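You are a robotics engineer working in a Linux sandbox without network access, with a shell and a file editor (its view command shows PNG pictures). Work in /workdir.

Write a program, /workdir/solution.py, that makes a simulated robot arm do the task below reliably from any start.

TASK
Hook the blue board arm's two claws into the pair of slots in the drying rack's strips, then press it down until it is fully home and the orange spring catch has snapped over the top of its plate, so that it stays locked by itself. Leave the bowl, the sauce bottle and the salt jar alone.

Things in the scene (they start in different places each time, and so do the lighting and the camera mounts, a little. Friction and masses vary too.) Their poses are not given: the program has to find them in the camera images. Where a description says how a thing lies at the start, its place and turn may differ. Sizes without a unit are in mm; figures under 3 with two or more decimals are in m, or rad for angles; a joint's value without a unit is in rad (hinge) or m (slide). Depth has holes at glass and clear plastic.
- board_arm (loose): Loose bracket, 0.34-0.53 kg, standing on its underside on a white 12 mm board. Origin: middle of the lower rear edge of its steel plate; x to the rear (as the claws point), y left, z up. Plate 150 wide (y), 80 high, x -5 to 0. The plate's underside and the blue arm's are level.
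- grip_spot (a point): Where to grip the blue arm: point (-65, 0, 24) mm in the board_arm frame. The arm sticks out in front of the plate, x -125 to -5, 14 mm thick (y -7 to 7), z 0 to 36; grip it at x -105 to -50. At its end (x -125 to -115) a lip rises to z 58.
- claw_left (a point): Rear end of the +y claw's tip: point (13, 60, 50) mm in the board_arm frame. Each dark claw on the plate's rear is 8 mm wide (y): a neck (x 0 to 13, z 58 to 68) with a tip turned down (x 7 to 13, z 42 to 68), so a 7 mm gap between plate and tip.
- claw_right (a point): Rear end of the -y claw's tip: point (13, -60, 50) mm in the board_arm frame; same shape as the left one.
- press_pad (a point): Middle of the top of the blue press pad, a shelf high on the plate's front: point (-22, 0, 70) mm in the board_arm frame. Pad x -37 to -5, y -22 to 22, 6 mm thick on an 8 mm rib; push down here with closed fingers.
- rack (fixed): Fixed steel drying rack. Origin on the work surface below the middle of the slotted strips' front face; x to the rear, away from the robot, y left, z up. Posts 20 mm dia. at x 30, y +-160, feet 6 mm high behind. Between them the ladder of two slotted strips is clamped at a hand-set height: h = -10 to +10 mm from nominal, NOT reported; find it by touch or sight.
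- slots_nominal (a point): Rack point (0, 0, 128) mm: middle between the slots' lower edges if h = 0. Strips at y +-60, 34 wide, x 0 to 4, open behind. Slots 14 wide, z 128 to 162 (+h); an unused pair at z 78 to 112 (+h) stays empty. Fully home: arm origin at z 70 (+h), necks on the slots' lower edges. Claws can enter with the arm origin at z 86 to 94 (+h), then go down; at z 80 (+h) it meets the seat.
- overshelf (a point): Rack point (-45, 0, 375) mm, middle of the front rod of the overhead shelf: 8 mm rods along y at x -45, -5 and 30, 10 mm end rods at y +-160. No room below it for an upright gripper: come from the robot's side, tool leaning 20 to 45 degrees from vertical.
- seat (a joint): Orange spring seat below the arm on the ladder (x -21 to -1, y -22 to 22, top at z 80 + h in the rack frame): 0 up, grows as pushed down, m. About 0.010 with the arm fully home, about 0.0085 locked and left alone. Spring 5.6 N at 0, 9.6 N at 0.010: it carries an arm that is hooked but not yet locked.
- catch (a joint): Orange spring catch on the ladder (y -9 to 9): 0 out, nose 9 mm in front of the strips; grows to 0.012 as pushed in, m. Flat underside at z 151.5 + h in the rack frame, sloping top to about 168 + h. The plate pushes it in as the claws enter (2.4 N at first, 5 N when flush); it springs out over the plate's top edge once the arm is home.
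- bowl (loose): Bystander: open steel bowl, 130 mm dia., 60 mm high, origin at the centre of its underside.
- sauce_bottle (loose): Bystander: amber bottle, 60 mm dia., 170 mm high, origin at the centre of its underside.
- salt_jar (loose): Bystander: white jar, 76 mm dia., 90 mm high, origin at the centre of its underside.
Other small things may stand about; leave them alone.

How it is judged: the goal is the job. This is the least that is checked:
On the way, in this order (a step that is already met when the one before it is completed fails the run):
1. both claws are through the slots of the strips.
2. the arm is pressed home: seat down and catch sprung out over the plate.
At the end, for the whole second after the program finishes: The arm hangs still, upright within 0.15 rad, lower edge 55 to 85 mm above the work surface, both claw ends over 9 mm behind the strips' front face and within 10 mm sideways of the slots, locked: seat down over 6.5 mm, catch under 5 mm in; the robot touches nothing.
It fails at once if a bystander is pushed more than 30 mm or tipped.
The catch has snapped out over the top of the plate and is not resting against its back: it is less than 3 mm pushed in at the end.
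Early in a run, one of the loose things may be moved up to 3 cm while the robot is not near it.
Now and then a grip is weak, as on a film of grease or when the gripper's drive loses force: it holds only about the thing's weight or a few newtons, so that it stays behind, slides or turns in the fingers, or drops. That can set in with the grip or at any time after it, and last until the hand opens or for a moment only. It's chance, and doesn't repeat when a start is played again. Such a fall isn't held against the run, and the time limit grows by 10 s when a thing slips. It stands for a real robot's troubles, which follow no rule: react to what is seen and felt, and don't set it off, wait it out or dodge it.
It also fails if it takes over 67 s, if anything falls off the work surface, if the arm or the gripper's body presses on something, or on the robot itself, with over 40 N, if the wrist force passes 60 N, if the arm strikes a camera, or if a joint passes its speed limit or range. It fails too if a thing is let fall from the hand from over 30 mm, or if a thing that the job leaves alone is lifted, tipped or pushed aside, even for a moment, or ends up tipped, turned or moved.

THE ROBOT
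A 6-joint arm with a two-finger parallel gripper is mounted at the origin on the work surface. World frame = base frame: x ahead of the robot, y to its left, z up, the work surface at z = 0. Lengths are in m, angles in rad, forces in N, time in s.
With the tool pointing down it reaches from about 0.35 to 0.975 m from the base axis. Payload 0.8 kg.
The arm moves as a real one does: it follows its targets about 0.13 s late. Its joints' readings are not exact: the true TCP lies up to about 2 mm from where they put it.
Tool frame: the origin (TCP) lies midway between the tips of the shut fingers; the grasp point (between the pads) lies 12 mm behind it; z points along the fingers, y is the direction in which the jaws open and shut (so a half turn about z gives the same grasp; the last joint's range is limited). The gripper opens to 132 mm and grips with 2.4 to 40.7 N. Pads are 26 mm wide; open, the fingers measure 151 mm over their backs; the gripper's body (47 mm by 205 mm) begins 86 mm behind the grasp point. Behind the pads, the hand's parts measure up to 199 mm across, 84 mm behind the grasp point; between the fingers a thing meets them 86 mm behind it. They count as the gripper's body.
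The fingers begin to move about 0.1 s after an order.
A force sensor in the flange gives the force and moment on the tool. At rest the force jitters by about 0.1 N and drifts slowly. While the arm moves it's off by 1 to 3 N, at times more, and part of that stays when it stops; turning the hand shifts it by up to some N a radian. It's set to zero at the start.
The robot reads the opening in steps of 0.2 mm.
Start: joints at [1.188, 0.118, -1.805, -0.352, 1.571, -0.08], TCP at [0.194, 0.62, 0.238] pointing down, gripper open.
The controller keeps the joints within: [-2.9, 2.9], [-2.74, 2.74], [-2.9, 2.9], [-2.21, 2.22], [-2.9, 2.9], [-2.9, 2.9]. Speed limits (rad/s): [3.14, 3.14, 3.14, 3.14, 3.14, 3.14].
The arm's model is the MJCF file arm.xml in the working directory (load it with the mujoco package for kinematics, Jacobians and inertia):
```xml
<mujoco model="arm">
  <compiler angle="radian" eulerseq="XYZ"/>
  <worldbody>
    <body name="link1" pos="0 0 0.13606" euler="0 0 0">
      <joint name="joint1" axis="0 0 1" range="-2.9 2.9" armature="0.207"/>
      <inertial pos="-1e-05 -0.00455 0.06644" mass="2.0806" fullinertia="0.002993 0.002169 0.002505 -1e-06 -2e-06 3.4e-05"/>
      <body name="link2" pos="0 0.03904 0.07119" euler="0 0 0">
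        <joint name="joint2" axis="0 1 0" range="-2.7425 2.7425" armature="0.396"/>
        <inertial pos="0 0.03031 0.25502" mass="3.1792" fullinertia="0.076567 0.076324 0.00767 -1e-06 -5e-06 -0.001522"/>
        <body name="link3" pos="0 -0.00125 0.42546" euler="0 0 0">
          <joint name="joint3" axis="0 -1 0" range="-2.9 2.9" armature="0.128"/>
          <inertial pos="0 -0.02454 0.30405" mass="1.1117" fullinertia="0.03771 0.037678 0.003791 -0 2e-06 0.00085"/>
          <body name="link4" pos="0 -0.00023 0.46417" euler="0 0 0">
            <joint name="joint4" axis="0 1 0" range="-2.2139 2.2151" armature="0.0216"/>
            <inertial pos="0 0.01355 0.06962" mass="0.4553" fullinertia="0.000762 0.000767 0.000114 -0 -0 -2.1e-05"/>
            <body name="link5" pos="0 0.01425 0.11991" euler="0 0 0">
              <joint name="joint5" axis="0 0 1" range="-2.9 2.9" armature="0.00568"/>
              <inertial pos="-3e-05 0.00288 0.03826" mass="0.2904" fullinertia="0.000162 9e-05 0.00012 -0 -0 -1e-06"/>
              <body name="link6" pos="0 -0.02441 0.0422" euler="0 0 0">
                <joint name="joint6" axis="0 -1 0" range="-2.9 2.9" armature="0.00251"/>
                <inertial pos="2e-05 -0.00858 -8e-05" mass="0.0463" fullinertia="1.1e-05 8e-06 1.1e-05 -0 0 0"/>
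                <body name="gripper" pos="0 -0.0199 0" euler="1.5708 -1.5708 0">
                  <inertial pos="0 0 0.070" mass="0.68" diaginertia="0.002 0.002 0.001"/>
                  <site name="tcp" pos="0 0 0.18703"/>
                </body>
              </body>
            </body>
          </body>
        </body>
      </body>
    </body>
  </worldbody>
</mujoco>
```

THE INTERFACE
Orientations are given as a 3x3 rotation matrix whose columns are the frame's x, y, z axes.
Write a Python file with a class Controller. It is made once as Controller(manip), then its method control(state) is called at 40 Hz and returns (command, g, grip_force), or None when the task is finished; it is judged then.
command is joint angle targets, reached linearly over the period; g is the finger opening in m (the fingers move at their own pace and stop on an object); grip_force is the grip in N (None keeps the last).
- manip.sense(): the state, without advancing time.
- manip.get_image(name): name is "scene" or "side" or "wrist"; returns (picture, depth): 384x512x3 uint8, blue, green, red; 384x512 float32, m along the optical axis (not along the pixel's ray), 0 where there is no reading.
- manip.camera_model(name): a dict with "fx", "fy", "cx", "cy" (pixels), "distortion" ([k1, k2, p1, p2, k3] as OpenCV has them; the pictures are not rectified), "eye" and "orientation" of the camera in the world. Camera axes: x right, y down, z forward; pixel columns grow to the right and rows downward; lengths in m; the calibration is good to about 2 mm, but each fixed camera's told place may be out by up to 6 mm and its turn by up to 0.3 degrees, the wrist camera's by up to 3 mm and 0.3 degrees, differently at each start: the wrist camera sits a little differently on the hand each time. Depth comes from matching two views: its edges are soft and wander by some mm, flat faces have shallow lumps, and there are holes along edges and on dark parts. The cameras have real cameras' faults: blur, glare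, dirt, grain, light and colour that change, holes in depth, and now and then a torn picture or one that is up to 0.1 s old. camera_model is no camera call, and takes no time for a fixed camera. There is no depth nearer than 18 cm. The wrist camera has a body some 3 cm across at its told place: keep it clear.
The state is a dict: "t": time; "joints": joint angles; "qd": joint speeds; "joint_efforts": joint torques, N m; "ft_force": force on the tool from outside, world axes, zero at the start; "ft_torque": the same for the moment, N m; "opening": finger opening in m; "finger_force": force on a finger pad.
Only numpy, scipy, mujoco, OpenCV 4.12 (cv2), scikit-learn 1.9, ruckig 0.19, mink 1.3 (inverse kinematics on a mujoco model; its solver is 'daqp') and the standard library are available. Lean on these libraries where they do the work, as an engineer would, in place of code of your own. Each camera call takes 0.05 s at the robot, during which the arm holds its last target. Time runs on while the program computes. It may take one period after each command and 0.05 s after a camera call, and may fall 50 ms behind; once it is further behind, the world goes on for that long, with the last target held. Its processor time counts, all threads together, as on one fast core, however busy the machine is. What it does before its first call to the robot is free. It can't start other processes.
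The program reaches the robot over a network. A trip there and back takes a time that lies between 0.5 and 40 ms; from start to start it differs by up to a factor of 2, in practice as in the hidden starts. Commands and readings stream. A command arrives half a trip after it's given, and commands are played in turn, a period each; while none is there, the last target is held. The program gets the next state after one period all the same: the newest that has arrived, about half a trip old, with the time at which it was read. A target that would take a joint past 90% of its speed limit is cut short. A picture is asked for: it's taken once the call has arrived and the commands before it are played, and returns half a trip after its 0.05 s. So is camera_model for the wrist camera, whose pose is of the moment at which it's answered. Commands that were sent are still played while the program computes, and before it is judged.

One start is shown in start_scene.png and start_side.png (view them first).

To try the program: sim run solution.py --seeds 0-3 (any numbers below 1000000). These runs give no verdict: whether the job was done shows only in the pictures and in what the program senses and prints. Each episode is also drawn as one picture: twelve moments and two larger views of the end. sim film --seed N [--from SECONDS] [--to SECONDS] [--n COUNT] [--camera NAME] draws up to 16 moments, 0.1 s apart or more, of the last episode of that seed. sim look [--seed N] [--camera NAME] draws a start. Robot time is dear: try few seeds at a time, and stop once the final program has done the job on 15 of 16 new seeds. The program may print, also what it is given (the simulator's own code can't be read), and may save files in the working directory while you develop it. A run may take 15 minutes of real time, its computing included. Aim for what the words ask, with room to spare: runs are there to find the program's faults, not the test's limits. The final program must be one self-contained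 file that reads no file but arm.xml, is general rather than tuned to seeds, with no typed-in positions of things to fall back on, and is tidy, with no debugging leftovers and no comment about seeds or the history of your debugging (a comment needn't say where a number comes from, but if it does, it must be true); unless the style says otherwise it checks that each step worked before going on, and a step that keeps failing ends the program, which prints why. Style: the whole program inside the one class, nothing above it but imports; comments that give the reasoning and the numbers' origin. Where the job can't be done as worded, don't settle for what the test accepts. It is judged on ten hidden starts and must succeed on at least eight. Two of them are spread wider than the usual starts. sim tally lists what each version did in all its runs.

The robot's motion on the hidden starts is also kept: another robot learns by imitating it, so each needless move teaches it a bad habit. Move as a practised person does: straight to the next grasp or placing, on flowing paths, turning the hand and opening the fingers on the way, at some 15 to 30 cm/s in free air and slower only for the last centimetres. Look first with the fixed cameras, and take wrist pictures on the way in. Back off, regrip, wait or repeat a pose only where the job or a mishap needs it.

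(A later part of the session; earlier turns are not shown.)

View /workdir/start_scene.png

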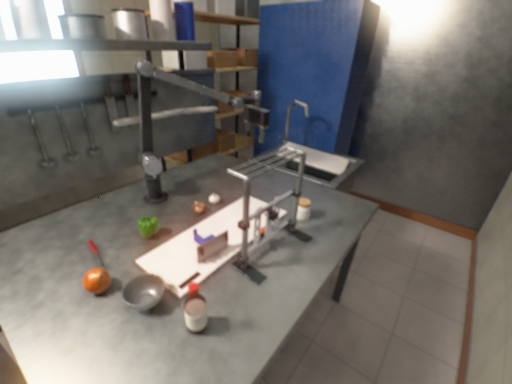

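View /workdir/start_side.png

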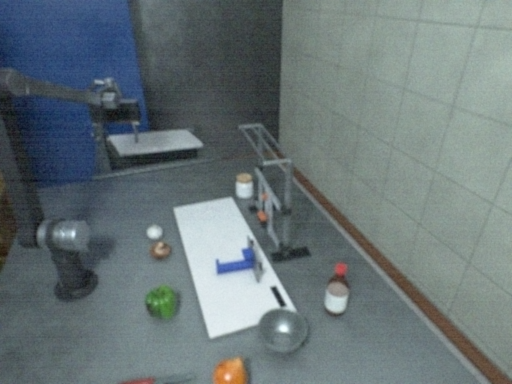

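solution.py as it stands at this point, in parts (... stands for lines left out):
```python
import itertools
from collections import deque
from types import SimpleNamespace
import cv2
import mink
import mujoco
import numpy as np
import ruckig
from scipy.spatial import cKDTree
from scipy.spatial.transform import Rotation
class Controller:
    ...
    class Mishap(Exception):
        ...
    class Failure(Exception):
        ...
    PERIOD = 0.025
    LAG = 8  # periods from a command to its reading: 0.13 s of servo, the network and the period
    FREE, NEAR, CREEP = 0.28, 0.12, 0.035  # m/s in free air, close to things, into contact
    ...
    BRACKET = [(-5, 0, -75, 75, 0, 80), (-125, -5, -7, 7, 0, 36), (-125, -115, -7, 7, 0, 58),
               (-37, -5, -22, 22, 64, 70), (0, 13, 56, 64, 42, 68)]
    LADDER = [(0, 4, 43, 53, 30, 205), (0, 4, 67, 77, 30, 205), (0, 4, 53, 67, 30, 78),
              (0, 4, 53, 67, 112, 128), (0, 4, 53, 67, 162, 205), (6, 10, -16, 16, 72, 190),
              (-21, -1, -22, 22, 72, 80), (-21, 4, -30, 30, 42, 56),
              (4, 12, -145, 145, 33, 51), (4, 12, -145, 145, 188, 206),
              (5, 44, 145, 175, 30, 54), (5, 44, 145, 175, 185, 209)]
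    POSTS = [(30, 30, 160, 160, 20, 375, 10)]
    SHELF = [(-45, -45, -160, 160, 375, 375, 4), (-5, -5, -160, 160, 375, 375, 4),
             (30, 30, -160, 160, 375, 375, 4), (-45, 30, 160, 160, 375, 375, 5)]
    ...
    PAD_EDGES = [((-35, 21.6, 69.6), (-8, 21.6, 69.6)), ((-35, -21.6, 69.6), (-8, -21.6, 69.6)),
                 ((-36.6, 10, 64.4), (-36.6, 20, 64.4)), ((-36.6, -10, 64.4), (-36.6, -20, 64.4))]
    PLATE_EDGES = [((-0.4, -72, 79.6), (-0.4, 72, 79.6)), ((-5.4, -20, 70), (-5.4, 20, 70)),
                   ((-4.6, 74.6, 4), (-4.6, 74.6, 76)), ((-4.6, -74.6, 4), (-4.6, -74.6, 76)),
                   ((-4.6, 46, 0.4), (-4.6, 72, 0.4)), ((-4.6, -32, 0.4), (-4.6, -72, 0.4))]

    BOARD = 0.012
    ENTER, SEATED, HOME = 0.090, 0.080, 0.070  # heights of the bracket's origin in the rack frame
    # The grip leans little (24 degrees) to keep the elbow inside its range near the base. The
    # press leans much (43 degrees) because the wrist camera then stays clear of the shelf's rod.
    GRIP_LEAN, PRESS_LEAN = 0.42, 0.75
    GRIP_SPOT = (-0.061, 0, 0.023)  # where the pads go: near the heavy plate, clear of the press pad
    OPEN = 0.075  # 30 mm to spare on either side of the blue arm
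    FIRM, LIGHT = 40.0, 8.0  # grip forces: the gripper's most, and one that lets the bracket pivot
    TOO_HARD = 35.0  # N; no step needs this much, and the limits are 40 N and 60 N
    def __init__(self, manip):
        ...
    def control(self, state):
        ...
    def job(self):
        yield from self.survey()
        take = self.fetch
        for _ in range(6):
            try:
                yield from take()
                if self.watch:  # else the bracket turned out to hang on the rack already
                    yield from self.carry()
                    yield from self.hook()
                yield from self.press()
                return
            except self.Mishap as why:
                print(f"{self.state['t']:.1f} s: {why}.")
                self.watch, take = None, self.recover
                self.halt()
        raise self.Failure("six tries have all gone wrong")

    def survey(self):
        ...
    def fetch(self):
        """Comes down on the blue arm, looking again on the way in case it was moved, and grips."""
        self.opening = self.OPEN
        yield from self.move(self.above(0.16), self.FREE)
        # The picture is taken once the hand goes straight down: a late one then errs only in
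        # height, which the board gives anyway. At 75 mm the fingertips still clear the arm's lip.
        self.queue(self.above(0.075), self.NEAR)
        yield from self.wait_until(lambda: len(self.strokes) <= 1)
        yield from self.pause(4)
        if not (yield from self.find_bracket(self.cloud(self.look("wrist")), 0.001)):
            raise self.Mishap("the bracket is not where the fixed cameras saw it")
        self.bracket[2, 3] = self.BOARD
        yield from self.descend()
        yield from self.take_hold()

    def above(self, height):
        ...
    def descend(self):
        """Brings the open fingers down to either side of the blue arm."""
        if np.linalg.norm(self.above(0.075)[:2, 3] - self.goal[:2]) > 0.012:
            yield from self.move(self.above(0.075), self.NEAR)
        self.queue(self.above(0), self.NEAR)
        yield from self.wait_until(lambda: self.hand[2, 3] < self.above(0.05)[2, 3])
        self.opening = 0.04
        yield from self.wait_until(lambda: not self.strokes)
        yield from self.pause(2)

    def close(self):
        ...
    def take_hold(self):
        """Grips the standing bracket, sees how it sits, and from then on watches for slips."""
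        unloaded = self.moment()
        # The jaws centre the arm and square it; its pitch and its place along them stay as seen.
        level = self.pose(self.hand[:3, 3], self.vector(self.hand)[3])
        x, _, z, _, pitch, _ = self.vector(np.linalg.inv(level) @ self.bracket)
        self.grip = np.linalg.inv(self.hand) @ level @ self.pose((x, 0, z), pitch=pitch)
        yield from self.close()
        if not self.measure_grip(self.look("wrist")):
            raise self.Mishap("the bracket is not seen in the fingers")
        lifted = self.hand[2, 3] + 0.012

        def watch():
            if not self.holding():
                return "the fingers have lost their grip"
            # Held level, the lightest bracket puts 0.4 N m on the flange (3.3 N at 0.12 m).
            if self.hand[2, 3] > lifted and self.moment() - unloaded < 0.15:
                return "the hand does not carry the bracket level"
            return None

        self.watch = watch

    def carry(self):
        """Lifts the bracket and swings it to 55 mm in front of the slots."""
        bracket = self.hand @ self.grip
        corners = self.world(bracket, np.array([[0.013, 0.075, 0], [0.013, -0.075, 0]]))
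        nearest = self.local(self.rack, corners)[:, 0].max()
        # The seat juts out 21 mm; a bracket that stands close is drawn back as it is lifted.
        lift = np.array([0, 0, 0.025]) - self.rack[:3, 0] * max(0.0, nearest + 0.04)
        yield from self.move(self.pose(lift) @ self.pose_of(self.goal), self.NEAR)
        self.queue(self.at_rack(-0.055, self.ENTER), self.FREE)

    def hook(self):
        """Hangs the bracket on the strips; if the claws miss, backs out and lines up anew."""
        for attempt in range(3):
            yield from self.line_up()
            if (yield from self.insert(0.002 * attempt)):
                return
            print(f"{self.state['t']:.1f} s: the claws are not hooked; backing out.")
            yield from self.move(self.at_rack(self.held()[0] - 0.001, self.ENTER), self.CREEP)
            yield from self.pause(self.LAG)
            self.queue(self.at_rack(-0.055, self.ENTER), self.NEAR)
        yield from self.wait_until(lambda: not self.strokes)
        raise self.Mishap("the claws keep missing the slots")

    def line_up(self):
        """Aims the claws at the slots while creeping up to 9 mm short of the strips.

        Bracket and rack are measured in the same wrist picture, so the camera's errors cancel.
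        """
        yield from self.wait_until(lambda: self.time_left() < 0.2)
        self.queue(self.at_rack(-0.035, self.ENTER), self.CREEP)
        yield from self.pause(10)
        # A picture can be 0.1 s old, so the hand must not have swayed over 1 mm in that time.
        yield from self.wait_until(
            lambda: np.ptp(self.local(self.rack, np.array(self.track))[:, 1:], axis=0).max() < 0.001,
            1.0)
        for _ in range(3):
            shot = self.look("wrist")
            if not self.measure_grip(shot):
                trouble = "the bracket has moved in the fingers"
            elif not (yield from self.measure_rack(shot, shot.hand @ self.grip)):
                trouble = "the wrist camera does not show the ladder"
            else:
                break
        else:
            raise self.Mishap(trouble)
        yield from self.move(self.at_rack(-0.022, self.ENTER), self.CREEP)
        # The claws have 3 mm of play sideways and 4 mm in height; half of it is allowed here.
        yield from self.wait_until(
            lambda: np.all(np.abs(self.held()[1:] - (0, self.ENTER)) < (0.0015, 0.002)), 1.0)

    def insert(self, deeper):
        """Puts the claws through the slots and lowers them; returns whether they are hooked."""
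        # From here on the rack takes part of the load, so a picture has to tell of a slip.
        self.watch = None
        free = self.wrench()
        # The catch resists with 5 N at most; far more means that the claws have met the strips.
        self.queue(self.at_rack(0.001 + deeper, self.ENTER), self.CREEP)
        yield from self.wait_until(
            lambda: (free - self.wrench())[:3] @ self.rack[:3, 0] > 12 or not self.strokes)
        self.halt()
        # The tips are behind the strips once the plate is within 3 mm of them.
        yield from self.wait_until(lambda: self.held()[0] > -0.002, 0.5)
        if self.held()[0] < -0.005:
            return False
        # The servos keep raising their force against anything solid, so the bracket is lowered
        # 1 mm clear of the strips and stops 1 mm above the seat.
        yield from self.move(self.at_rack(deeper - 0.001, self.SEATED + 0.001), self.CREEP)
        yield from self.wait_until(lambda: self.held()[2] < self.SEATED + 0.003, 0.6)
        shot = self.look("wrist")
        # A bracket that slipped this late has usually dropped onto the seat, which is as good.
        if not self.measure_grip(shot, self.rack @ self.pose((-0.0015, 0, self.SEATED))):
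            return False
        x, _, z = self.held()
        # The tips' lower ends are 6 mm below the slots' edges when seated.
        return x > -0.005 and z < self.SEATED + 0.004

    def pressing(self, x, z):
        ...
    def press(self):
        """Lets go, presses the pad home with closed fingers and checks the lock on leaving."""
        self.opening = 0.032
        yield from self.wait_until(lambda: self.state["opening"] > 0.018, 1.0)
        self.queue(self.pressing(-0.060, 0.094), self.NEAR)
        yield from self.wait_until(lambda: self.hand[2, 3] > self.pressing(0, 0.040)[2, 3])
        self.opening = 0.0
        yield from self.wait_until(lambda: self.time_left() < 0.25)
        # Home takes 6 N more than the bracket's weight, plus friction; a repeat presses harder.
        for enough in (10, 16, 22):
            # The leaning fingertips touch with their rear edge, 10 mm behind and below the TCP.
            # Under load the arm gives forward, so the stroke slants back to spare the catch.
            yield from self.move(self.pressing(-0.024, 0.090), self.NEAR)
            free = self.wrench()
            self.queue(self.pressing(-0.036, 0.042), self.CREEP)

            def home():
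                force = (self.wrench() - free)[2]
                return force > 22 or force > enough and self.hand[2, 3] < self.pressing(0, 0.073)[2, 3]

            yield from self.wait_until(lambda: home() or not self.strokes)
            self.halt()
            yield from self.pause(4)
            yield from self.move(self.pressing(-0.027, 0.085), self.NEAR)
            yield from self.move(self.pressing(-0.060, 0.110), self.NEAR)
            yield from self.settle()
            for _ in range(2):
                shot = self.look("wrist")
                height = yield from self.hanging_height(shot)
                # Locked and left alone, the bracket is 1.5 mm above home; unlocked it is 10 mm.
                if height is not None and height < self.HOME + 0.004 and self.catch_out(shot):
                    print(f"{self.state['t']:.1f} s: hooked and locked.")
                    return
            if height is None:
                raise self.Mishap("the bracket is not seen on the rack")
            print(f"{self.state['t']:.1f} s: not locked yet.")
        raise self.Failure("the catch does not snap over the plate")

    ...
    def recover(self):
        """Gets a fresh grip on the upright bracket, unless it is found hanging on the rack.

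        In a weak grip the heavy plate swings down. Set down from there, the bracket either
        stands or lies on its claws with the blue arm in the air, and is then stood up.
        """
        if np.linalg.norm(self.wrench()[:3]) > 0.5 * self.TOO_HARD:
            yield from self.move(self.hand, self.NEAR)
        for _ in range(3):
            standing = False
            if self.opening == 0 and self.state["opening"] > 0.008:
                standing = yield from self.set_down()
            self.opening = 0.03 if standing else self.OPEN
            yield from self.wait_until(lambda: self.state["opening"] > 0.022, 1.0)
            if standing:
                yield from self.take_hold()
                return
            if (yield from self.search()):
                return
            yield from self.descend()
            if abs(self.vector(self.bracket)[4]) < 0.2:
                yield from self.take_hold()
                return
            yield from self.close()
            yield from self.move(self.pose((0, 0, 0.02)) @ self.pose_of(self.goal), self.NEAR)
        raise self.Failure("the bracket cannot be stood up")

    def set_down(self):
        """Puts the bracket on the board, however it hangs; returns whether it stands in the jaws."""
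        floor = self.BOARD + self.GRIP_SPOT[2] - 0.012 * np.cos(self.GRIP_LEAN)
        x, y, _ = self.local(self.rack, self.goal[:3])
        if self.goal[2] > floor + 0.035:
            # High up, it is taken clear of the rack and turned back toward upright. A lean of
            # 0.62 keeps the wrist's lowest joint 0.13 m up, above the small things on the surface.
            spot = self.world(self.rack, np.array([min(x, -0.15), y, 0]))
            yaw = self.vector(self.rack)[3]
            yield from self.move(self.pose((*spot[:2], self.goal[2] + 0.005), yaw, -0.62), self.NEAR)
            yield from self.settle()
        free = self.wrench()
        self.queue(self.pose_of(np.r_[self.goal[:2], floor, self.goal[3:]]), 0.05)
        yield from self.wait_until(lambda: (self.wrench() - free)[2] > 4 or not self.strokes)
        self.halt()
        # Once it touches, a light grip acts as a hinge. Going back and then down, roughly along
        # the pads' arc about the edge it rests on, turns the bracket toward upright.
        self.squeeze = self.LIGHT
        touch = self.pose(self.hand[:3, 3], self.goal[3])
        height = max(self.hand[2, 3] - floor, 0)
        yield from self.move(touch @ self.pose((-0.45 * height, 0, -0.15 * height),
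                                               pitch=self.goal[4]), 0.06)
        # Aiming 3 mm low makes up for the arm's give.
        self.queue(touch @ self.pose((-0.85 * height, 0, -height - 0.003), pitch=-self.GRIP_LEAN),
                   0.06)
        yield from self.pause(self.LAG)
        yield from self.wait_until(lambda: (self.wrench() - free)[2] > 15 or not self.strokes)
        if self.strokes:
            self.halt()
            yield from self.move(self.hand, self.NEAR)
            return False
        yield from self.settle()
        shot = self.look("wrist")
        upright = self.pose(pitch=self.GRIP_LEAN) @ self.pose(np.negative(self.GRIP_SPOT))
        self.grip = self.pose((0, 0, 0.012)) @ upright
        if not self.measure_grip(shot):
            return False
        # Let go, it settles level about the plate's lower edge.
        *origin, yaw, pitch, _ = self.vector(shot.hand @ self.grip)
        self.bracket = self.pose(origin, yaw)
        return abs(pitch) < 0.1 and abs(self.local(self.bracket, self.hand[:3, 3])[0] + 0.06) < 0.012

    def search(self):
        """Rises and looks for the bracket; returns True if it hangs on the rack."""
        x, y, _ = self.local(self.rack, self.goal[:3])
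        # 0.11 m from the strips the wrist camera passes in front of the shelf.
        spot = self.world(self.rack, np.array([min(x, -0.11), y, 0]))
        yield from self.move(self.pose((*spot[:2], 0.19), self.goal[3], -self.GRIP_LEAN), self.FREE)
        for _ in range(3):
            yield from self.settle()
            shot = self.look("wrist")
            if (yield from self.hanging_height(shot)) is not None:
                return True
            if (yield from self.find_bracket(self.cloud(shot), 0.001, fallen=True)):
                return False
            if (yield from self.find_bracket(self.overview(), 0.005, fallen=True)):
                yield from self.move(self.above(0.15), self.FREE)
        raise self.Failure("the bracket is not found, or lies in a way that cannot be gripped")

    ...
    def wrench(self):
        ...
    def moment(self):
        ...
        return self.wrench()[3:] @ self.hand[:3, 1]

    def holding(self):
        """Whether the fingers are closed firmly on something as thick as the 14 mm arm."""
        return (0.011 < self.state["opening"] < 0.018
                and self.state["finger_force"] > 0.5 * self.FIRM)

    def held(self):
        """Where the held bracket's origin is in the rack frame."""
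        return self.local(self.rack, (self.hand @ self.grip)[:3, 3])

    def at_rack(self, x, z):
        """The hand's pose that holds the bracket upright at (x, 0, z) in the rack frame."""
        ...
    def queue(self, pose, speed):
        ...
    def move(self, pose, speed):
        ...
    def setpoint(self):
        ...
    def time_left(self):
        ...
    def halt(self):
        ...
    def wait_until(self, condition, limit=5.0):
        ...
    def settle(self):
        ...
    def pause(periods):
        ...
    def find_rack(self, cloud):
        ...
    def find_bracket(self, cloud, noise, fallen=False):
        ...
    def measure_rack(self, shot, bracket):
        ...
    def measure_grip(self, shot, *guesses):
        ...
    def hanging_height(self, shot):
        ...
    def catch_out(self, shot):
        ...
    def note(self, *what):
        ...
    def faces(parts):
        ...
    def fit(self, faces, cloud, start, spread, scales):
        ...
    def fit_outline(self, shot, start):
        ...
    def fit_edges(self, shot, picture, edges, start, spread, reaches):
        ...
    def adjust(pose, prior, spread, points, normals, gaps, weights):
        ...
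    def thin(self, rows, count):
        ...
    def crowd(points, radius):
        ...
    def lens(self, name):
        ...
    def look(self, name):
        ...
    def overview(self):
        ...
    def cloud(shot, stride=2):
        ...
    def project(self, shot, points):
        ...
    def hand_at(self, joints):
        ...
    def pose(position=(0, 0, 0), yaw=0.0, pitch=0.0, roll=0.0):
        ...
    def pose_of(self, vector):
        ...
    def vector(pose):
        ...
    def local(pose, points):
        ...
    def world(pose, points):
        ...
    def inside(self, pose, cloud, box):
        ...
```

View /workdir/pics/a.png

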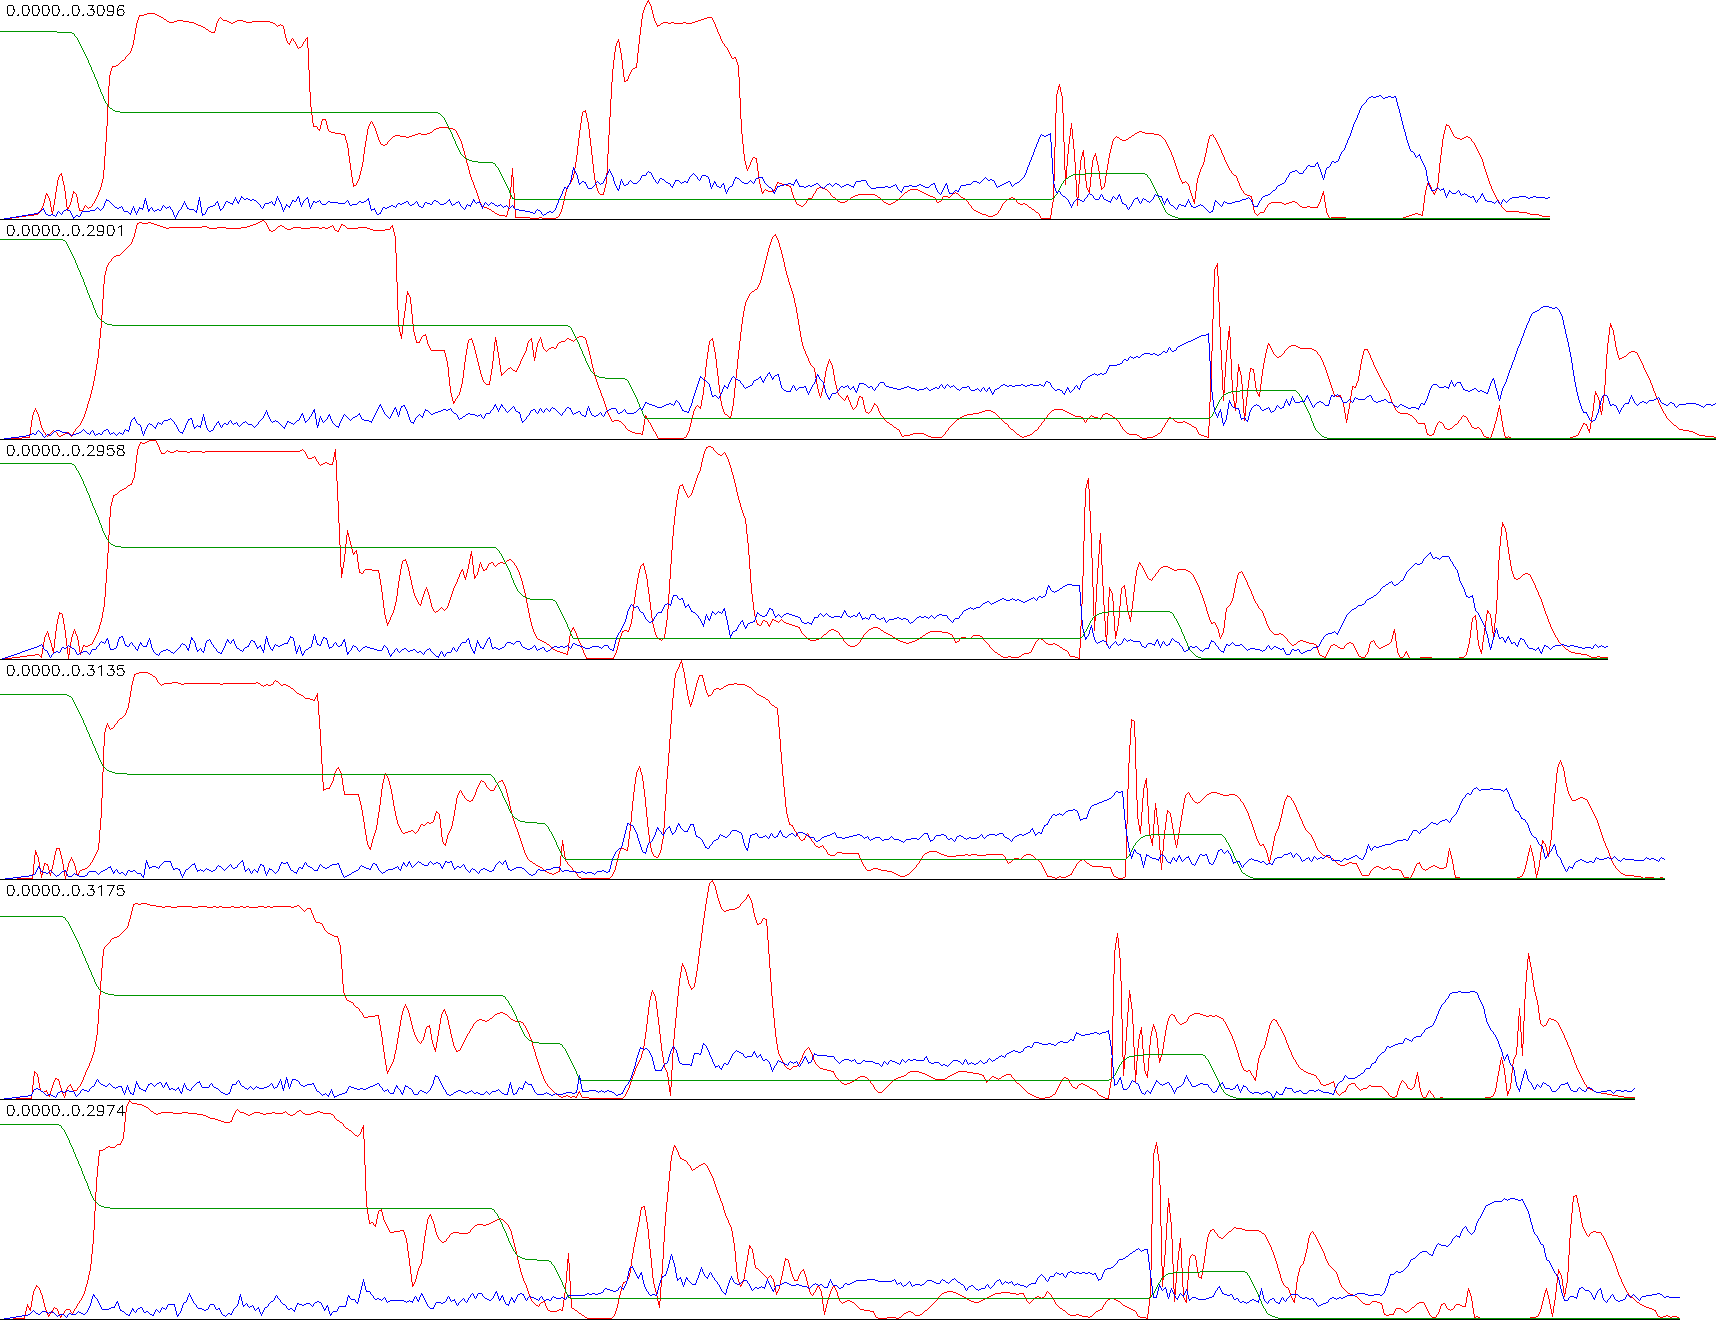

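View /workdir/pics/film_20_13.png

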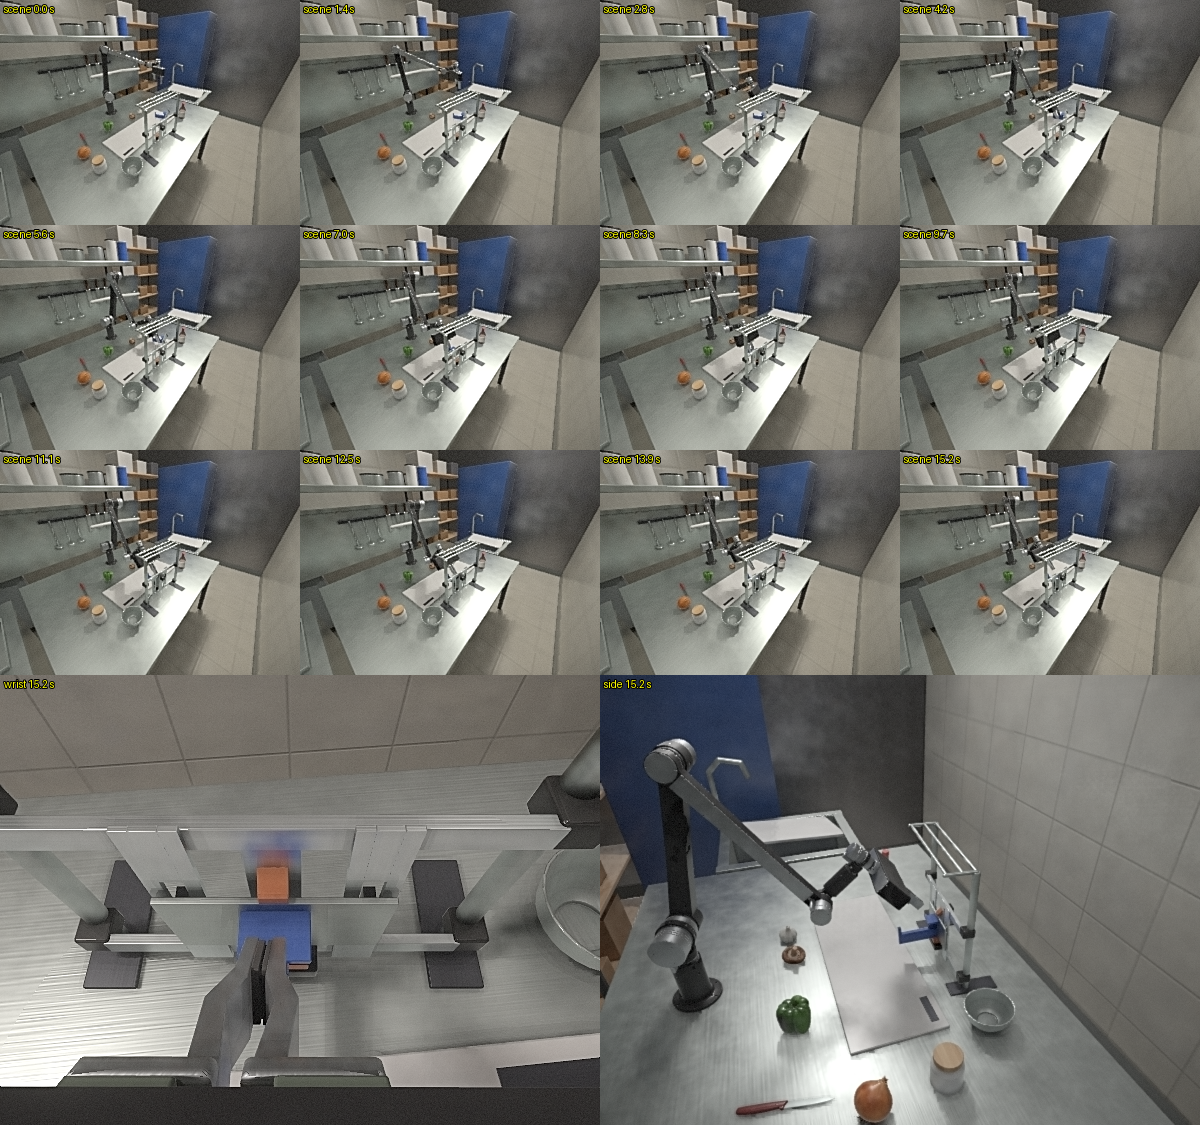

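```bash
cd /workdir; python - <<'E'
s=open('solution.py').read()
def rep(a,b):
    global s
    assert s.count(a)==1,a
    s=s.replace(a,b)
def between(a,b,new):
    global s
    i=s.index(a);j=s.index(b,i);s=s[:i]+new+s[j:]
rep("""    ENTER, SEATED, HOME = 0.090, 0.080, 0.070  # heights of the bracket's origin in the rack frame
""","""    # Heights of the bracket's origin in the rack frame. The claws enter from 86 to 94 mm; the aim
    # is 1 mm above the middle because the arm sags nearly 3 mm as the plate pushes the catch in.
    ENTER, SEATED, HOME = 0.091, 0.080, 0.070
    STAND_OFF = -0.060  # from here the wrist camera sees the ladder over the top of the plate
""")
rep("""                yield from take()
                if self.watch:  # else the bracket turned out to hang on the rack already
""","""                if (yield from take()) == "in hand":
""")
rep("""        yield from self.descend()
        yield from self.take_hold()

""","""        yield from self.descend()
        return (yield from self.take_hold())

""")
rep("        self.watch = watch\n","        self.watch = watch\n        return \"in hand\"\n")
rep("""                yield from self.take_hold()
                return
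            if (yield from self.search()):
                return
""","""                return (yield from self.take_hold())
            if (yield from self.search()) == "on the rack":
                return "on the rack"
""")
rep("""                yield from self.take_hold()
                return
""","""                return (yield from self.take_hold())
""")
rep('"""Rises and looks for the bracket; returns True if it hangs on the rack."""','"""Rises, looks for the bracket and says where it is."""')
rep("""is not None:
                return True
            if (yield from self.find_bracket(self.cloud(shot), 0.001, fallen=True)):
                return False""","""is not None:
                return "on the rack"
            if (yield from self.find_bracket(self.cloud(shot), 0.001, fallen=True)):
                return "loose\"""")
rep("swings it to 55 mm in front","swings it in front")
rep("np.array([0, 0, 0.025])","np.array([0, 0, 0.03])")
rep("self.at_rack(-0.055, self.ENTER), self.FREE","self.at_rack(self.STAND_OFF, self.ENTER), self.FREE")
rep("self.at_rack(-0.055, self.ENTER), self.NEAR","self.at_rack(self.STAND_OFF, self.ENTER), self.NEAR")
between("        self.queue(self.at_rack(-0.035","        for _ in range(3):\n            shot",'''        self.queue(self.at_rack(-0.030, self.ENTER), self.CREEP)
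        yield from self.pause(10)
        # A picture can be 0.1 s old, so the hand must not have swayed far in that time.
        yield from self.wait_until(lambda: self.sway() < 0.0015, 1.0)
''')
rep('''        yield from self.move(self.at_rack(-0.022, self.ENTER), self.CREEP)
        # The claws have 3 mm of play sideways and 4 mm in height; half of it is allowed here.
''','''        self.queue(self.at_rack(-0.030, self.ENTER), self.NEAR)
        yield from self.wait_until(lambda: all(s.age >= s.brakes for s in self.strokes[:-1]))
        yield from self.move(self.at_rack(-0.018, self.ENTER), self.CREEP)
        # The claws have 3 mm of play sideways and 4 mm in height; half of it is allowed here.
''')
rep("creeping up to 9 mm short","creeping up to 5 mm short")
rep('''    def held(self):''','''    def sway(self):
        """How far the hand has moved across the slots, sideways or in height, in the last 0.1 s."""
        return np.ptp(self.local(self.rack, np.array(self.track))[:, 1:], axis=0).max()

    def held(self):''')
between("        # The servos keep raising","        shot = self.look",'''        # The servos keep raising their force against anything solid, so the bracket is lowered
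        # 1 mm clear of the strips. It is then eased back by its 3 mm of play: the claws take over
        # the catch's push and the seat the weight, and the hand does not jump when it lets go.
        yield from self.move(self.at_rack(deeper - 0.001, self.SEATED + 0.003), self.CREEP)
        yield from self.move(self.at_rack(deeper - 0.0035, self.SEATED - 0.0005), self.CREEP)
        yield from self.wait_until(lambda: self.held()[2] < self.SEATED + 0.002, 0.6)
''')
rep('''        # The tips' lower ends are 6 mm below the slots' edges when seated.
        return x > -0.005''','''        # Unhooked, the claws would keep it 13 mm off the strips, or 6 mm above the seat.
        return x > -0.007''')
rep("self.opening = 0.032","self.opening = 0.04")
rep("""            self.halt()
            yield from self.pause(4)
""","""            self.halt()
""")
rep("""            yield from self.settle()
            for _ in range(2):""","""            yield from self.wait_until(lambda: not self.strokes)
            for _ in range(2):""")
rep("floor + 0.035:","floor + 0.045:")
open('solution.py','w').write(s)
E
python dev/mk.py dev/inj1.py
r(){ echo "== $2"; echo $2 > dev/inj.json; sim run dev/run.py --seeds $1 | grep -v -e coarse -e ' rack \[' -e nose -e drawn -e printed; }
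r 16 '{"when":"z>-1","dur":99,"f":2.4}'
r 17 '{"when":"x>-0.05 and z>0.08","dur":0.5,"f":4,"g":0.025}'
r 18 '{"when":"x>-0.014","dur":99,"f":2.4}'
```

```text
== {"when":"z>-1","dur":99,"f":2.4}
seed 16: ran (17.85 s, 0.06 s of it while the program computed)
  peaks (forces smoothed over 0.04 s; joint_speed as a share of its limit): {'wrist_N': 14.23, 'joint_speed': 0.23}
    0.41 bracket [ 0.5498  0.0714  0.0115 -0.152  -0.     -0.    ] 0.4522 812 [0.4814 0.4738 0.4685 0.2808 0.2794 0.2619]
    3.39 bracket [ 0.5398  0.0572  0.0138 -0.1823 -0.     -0.    ] 0.6464 1821 [0.9224 0.8282 0.8027 0.4035 0.4023 0.3843]
    4.97 WEAK
    4.99 grip [ 0.0553  0.0015 -0.0103 -0.0002  0.0039  0.0012] 0.9774 [-0.1513 -0.004   0.0071]
    5.5 s: the hand does not carry the bracket level.
    7.10 grip [ 0.0545  0.0015 -0.0115  0.0002  0.0145  0.0034] 0.9398 [-0.167 -0.001  0.007]
    7.68 grip [ 0.0612  0.0014 -0.0034 -0.0008 -0.0077 -0.0028] 0.9624 [-0.1669 -0.0011  0.007 ]
    9.27 grip [ 0.0613  0.0016 -0.0036  0.0009 -0.0105  0.0024] 0.9699 [-0.0567 -0.0023  0.0879]
    12.07 grip [ 0.0614  0.0012 -0.0033  0.0016 -0.0176 -0.0013] 0.8797 [-0.0002  0.0025  0.083 ]
    16.52 hanging [-0.0003  0.0014  0.0717 -0.0011 -0.0468  0.0038] 0.7509 1835
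    16.5 s: hooked and locked.
    key 254857 end 16.5167 mount [ 0.0744 -0.0155  0.1663 -1.5711 -0.0005  2.8767]
1 run
== {"when":"x>-0.05 and z>0.08","dur":0.5,"f":4,"g":0.025}
seed 17: ran (50.33 s, 0.12 s of it while the program computed)
  peaks (forces smoothed over 0.04 s; joint_speed as a share of its limit): {'wrist_N': 21.96, 'joint_speed': 0.79}
    0.47 bracket [ 0.5948 -0.1953  0.0115 -0.018  -0.     -0.    ] 0.6188 1204 [0.6304 0.614  0.5839 0.325  0.3041 0.2768]
    4.41 bracket [ 0.5988 -0.2094  0.0147 -0.0217 -0.     -0.    ] 0.6843 2166 [0.9671 0.9667 0.9657 0.4673 0.4658 0.4481]
    5.98 grip [ 0.054   0.001  -0.0097 -0.006  -0.0014 -0.0033] 0.9774 [-0.1043 -0.0785  0.0161]
    6.3 s: the fingers have lost their grip.
    7.26 grip [ 0.0524  0.0011 -0.0102 -0.0029  0.0067 -0.0032] 0.9699 [-0.1038 -0.0762  0.0161]
    7.78 grip [ 0.0568  0.0012 -0.0047 -0.0039 -0.0047 -0.0044] 0.9774 [-0.1038 -0.0759  0.0162]
    9.49 WEAK
    9.7 s: the fingers have lost their grip.
    14.45 hanging [-0.0019 -0.0001  0.072   0.0037  0.0038  0.    ] 0.6648 2
    14.80 bracket [ 0.648  -0.1326  0.0028 -0.1245  0.4186 -0.0123] 0.639 2254 [0.962  0.8872 0.8721 0.8468 0.716  0.6516]
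    20.15 grip [ 0.0554  0.0013 -0.0128 -0.0048  0.0128 -0.0023] 0.9248 [-0.0497  0.0033  0.0137]
    20.68 grip [ 0.0487  0.0037 -0.0138 -0.0026  0.0131 -0.0006] 0.2556 [-0.0602  0.0047  0.0055]
    20.7 s: the bracket is not seen in the fingers.
    21.71 grip [ 0.0491  0.0008 -0.012  -0.0016 -0.0017 -0.0016] 0.2857 [-0.0595  0.002   0.007 ]
    23.68 hanging [-0.0023 -0.0012  0.0755 -0.0023 -0.0071  0.    ] 0.5498 6
    24.02 bracket [ 0.6554 -0.1345  0.0023 -0.1294  0.3338 -0.0062] 0.6865 1777 [0.969  0.9014 0.8759 0.7983 0.6004 0.4604]
    28.90 grip [ 0.0536  0.0015 -0.0169 -0.0067  0.0815  0.0009] 0.8947 [-0.0423  0.0004  0.0115]
    29.43 grip [ 0.0605  0.0013 -0.0062  0.0016  0.0009 -0.004 ] 0.3308 [-0.0442  0.0008  0.0108]
    29.4 s: the bracket is not seen in the fingers.
    30.51 grip [ 0.0581  0.002  -0.0109  0.0106 -0.0023 -0.0011] 0.3759 [-0.0456  0.0008  0.0065]
    32.47 hanging [-0.002  -0.0001  0.0749  0.0001 -0.0052 -0.    ] 0.7863 8
    32.82 bracket [ 0.662  -0.132   0.0024 -0.0758  0.2798 -0.0144] 0.7012 1578 [0.9602 0.8795 0.8535 0.7992 0.735  0.6938]
    37.47 grip [ 0.0636  0.0009 -0.023   0.0062  0.0128 -0.0105] 0.5113 [-0.0243  0.0028  0.0085]
    39.42 hanging [-0.0024  0.0001  0.0752 -0.001  -0.0097  0.    ] 0.5894 9
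    39.77 bracket [ 0.6632 -0.1298  0.0024 -0.0584  0.2685 -0.004 ] 0.6948 1492 [0.9368 0.8739 0.8146 0.6117 0.565  0.5368]
    44.35 grip [ 0.0635  0.0013 -0.0235 -0.0025  0.0149 -0.0031] 0.5263 [-0.0239  0.0055  0.0077]
    46.31 hanging [-0.0026 -0.0002  0.075  -0.002  -0.0069  0.    ] 0.6873 7
    46.66 bracket [ 0.6641 -0.1287  0.0029 -0.059   0.2591 -0.0197] 0.6867 1472 [0.9446 0.8394 0.8357 0.7009 0.5785 0.4963]
    Giving up: the bracket cannot be stood up.
    key 278401 end 49.0083 mount [ 0.0744 -0.0155  0.1663 -1.5711 -0.0005  2.8767]
1 run
== {"when":"x>-0.014","dur":99,"f":2.4}
seed 18: ran (35.88 s, 0.13 s of it while the program computed)
  peaks (forces smoothed over 0.04 s; joint_speed as a share of its limit): {'wrist_N': 22.08, 'joint_speed': 0.39}
    0.51 bracket [ 0.5554 -0.1647  0.0125  0.3703  0.     -0.    ] 0.594 1616 [0.6199 0.6178 0.5102 0.2598 0.233  0.2289]
    4.40 bracket [ 0.5568 -0.1386  0.0129  0.3749 -0.     -0.    ] 0.6697 2484 [0.9505 0.9501 0.7495 0.6737 0.3979 0.3175]
    6.05 grip [ 0.0553  0.0004 -0.0096 -0.0067  0.0012  0.0036] 0.9098 [-0.1097 -0.2762  0.0097]
    8.28 grip [ 0.0554  0.0002 -0.0097 -0.0072  0.0005  0.002 ] 0.8797 [-0.0598  0.0053  0.0907]
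    9.64 WEAK
    11.04 grip [ 0.0679 -0.0018 -0.0059 -0.0101 -0.0246 -0.0016] 0.406 [ 0.0103 -0.0033  0.0846]
    11.04 grip [ 0.0679 -0.0018 -0.0059 -0.0091 -0.0241 -0.0016] 0.391 [ 0.0102 -0.0033  0.0846]
    11.0 s: the claws are not hooked; backing out.
    12.88 grip [ 0.0519  0.0012 -0.0068  0.0003  0.0054 -0.0023] 0.2556 [-0.0537 -0.0005  0.0941]
    12.88 grip [ 0.0514  0.0013 -0.0086  0.003  -0.0005 -0.005 ] 0.2782 [-0.0501 -0.0015  0.0924]
    12.88 grip [ 0.0515  0.0012 -0.0116  0.002   0.0014 -0.0042] 0.2857 [-0.0479 -0.002   0.0895]
    12.9 s: the bracket has moved in the fingers.
    18.69 hanging [-0.0027 -0.002   0.0753 -0.0152 -0.      0.    ] 0.0 0
    19.04 bracket [ 0.5018  0.1542  0.0125 -0.1949  1.2733  0.0107] 0.6033 2632 [0.937  0.9276 0.9038 0.8789 0.8745 0.8112]
    25.07 grip [ 0.0541  0.0006 -0.009  -0.0001  0.0123  0.0078] 0.9023 [-0.178   0.0024  0.0104]
    25.66 grip [ 0.0567  0.0004 -0.0042 -0.0055 -0.0075  0.006 ] 0.8872 [-0.1774  0.0044  0.0105]
    27.53 grip [ 0.0567  0.0003 -0.0047 -0.0087 -0.0079  0.0042] 0.9173 [-0.047   0.0024  0.0902]
    30.25 grip [ 0.0566  0.0003 -0.0043 -0.0085 -0.0107  0.0051] 0.812 [-0.0007  0.004   0.0835]
    34.53 hanging [ 0.0002  0.0016  0.0715 -0.0025 -0.0267  0.0029] 0.7256 1922
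    34.5 s: hooked and locked.
    key 260737 end 34.5333 mount [ 0.0744 -0.0155  0.1662 -1.5711 -0.0006  2.8764]
1 run
```

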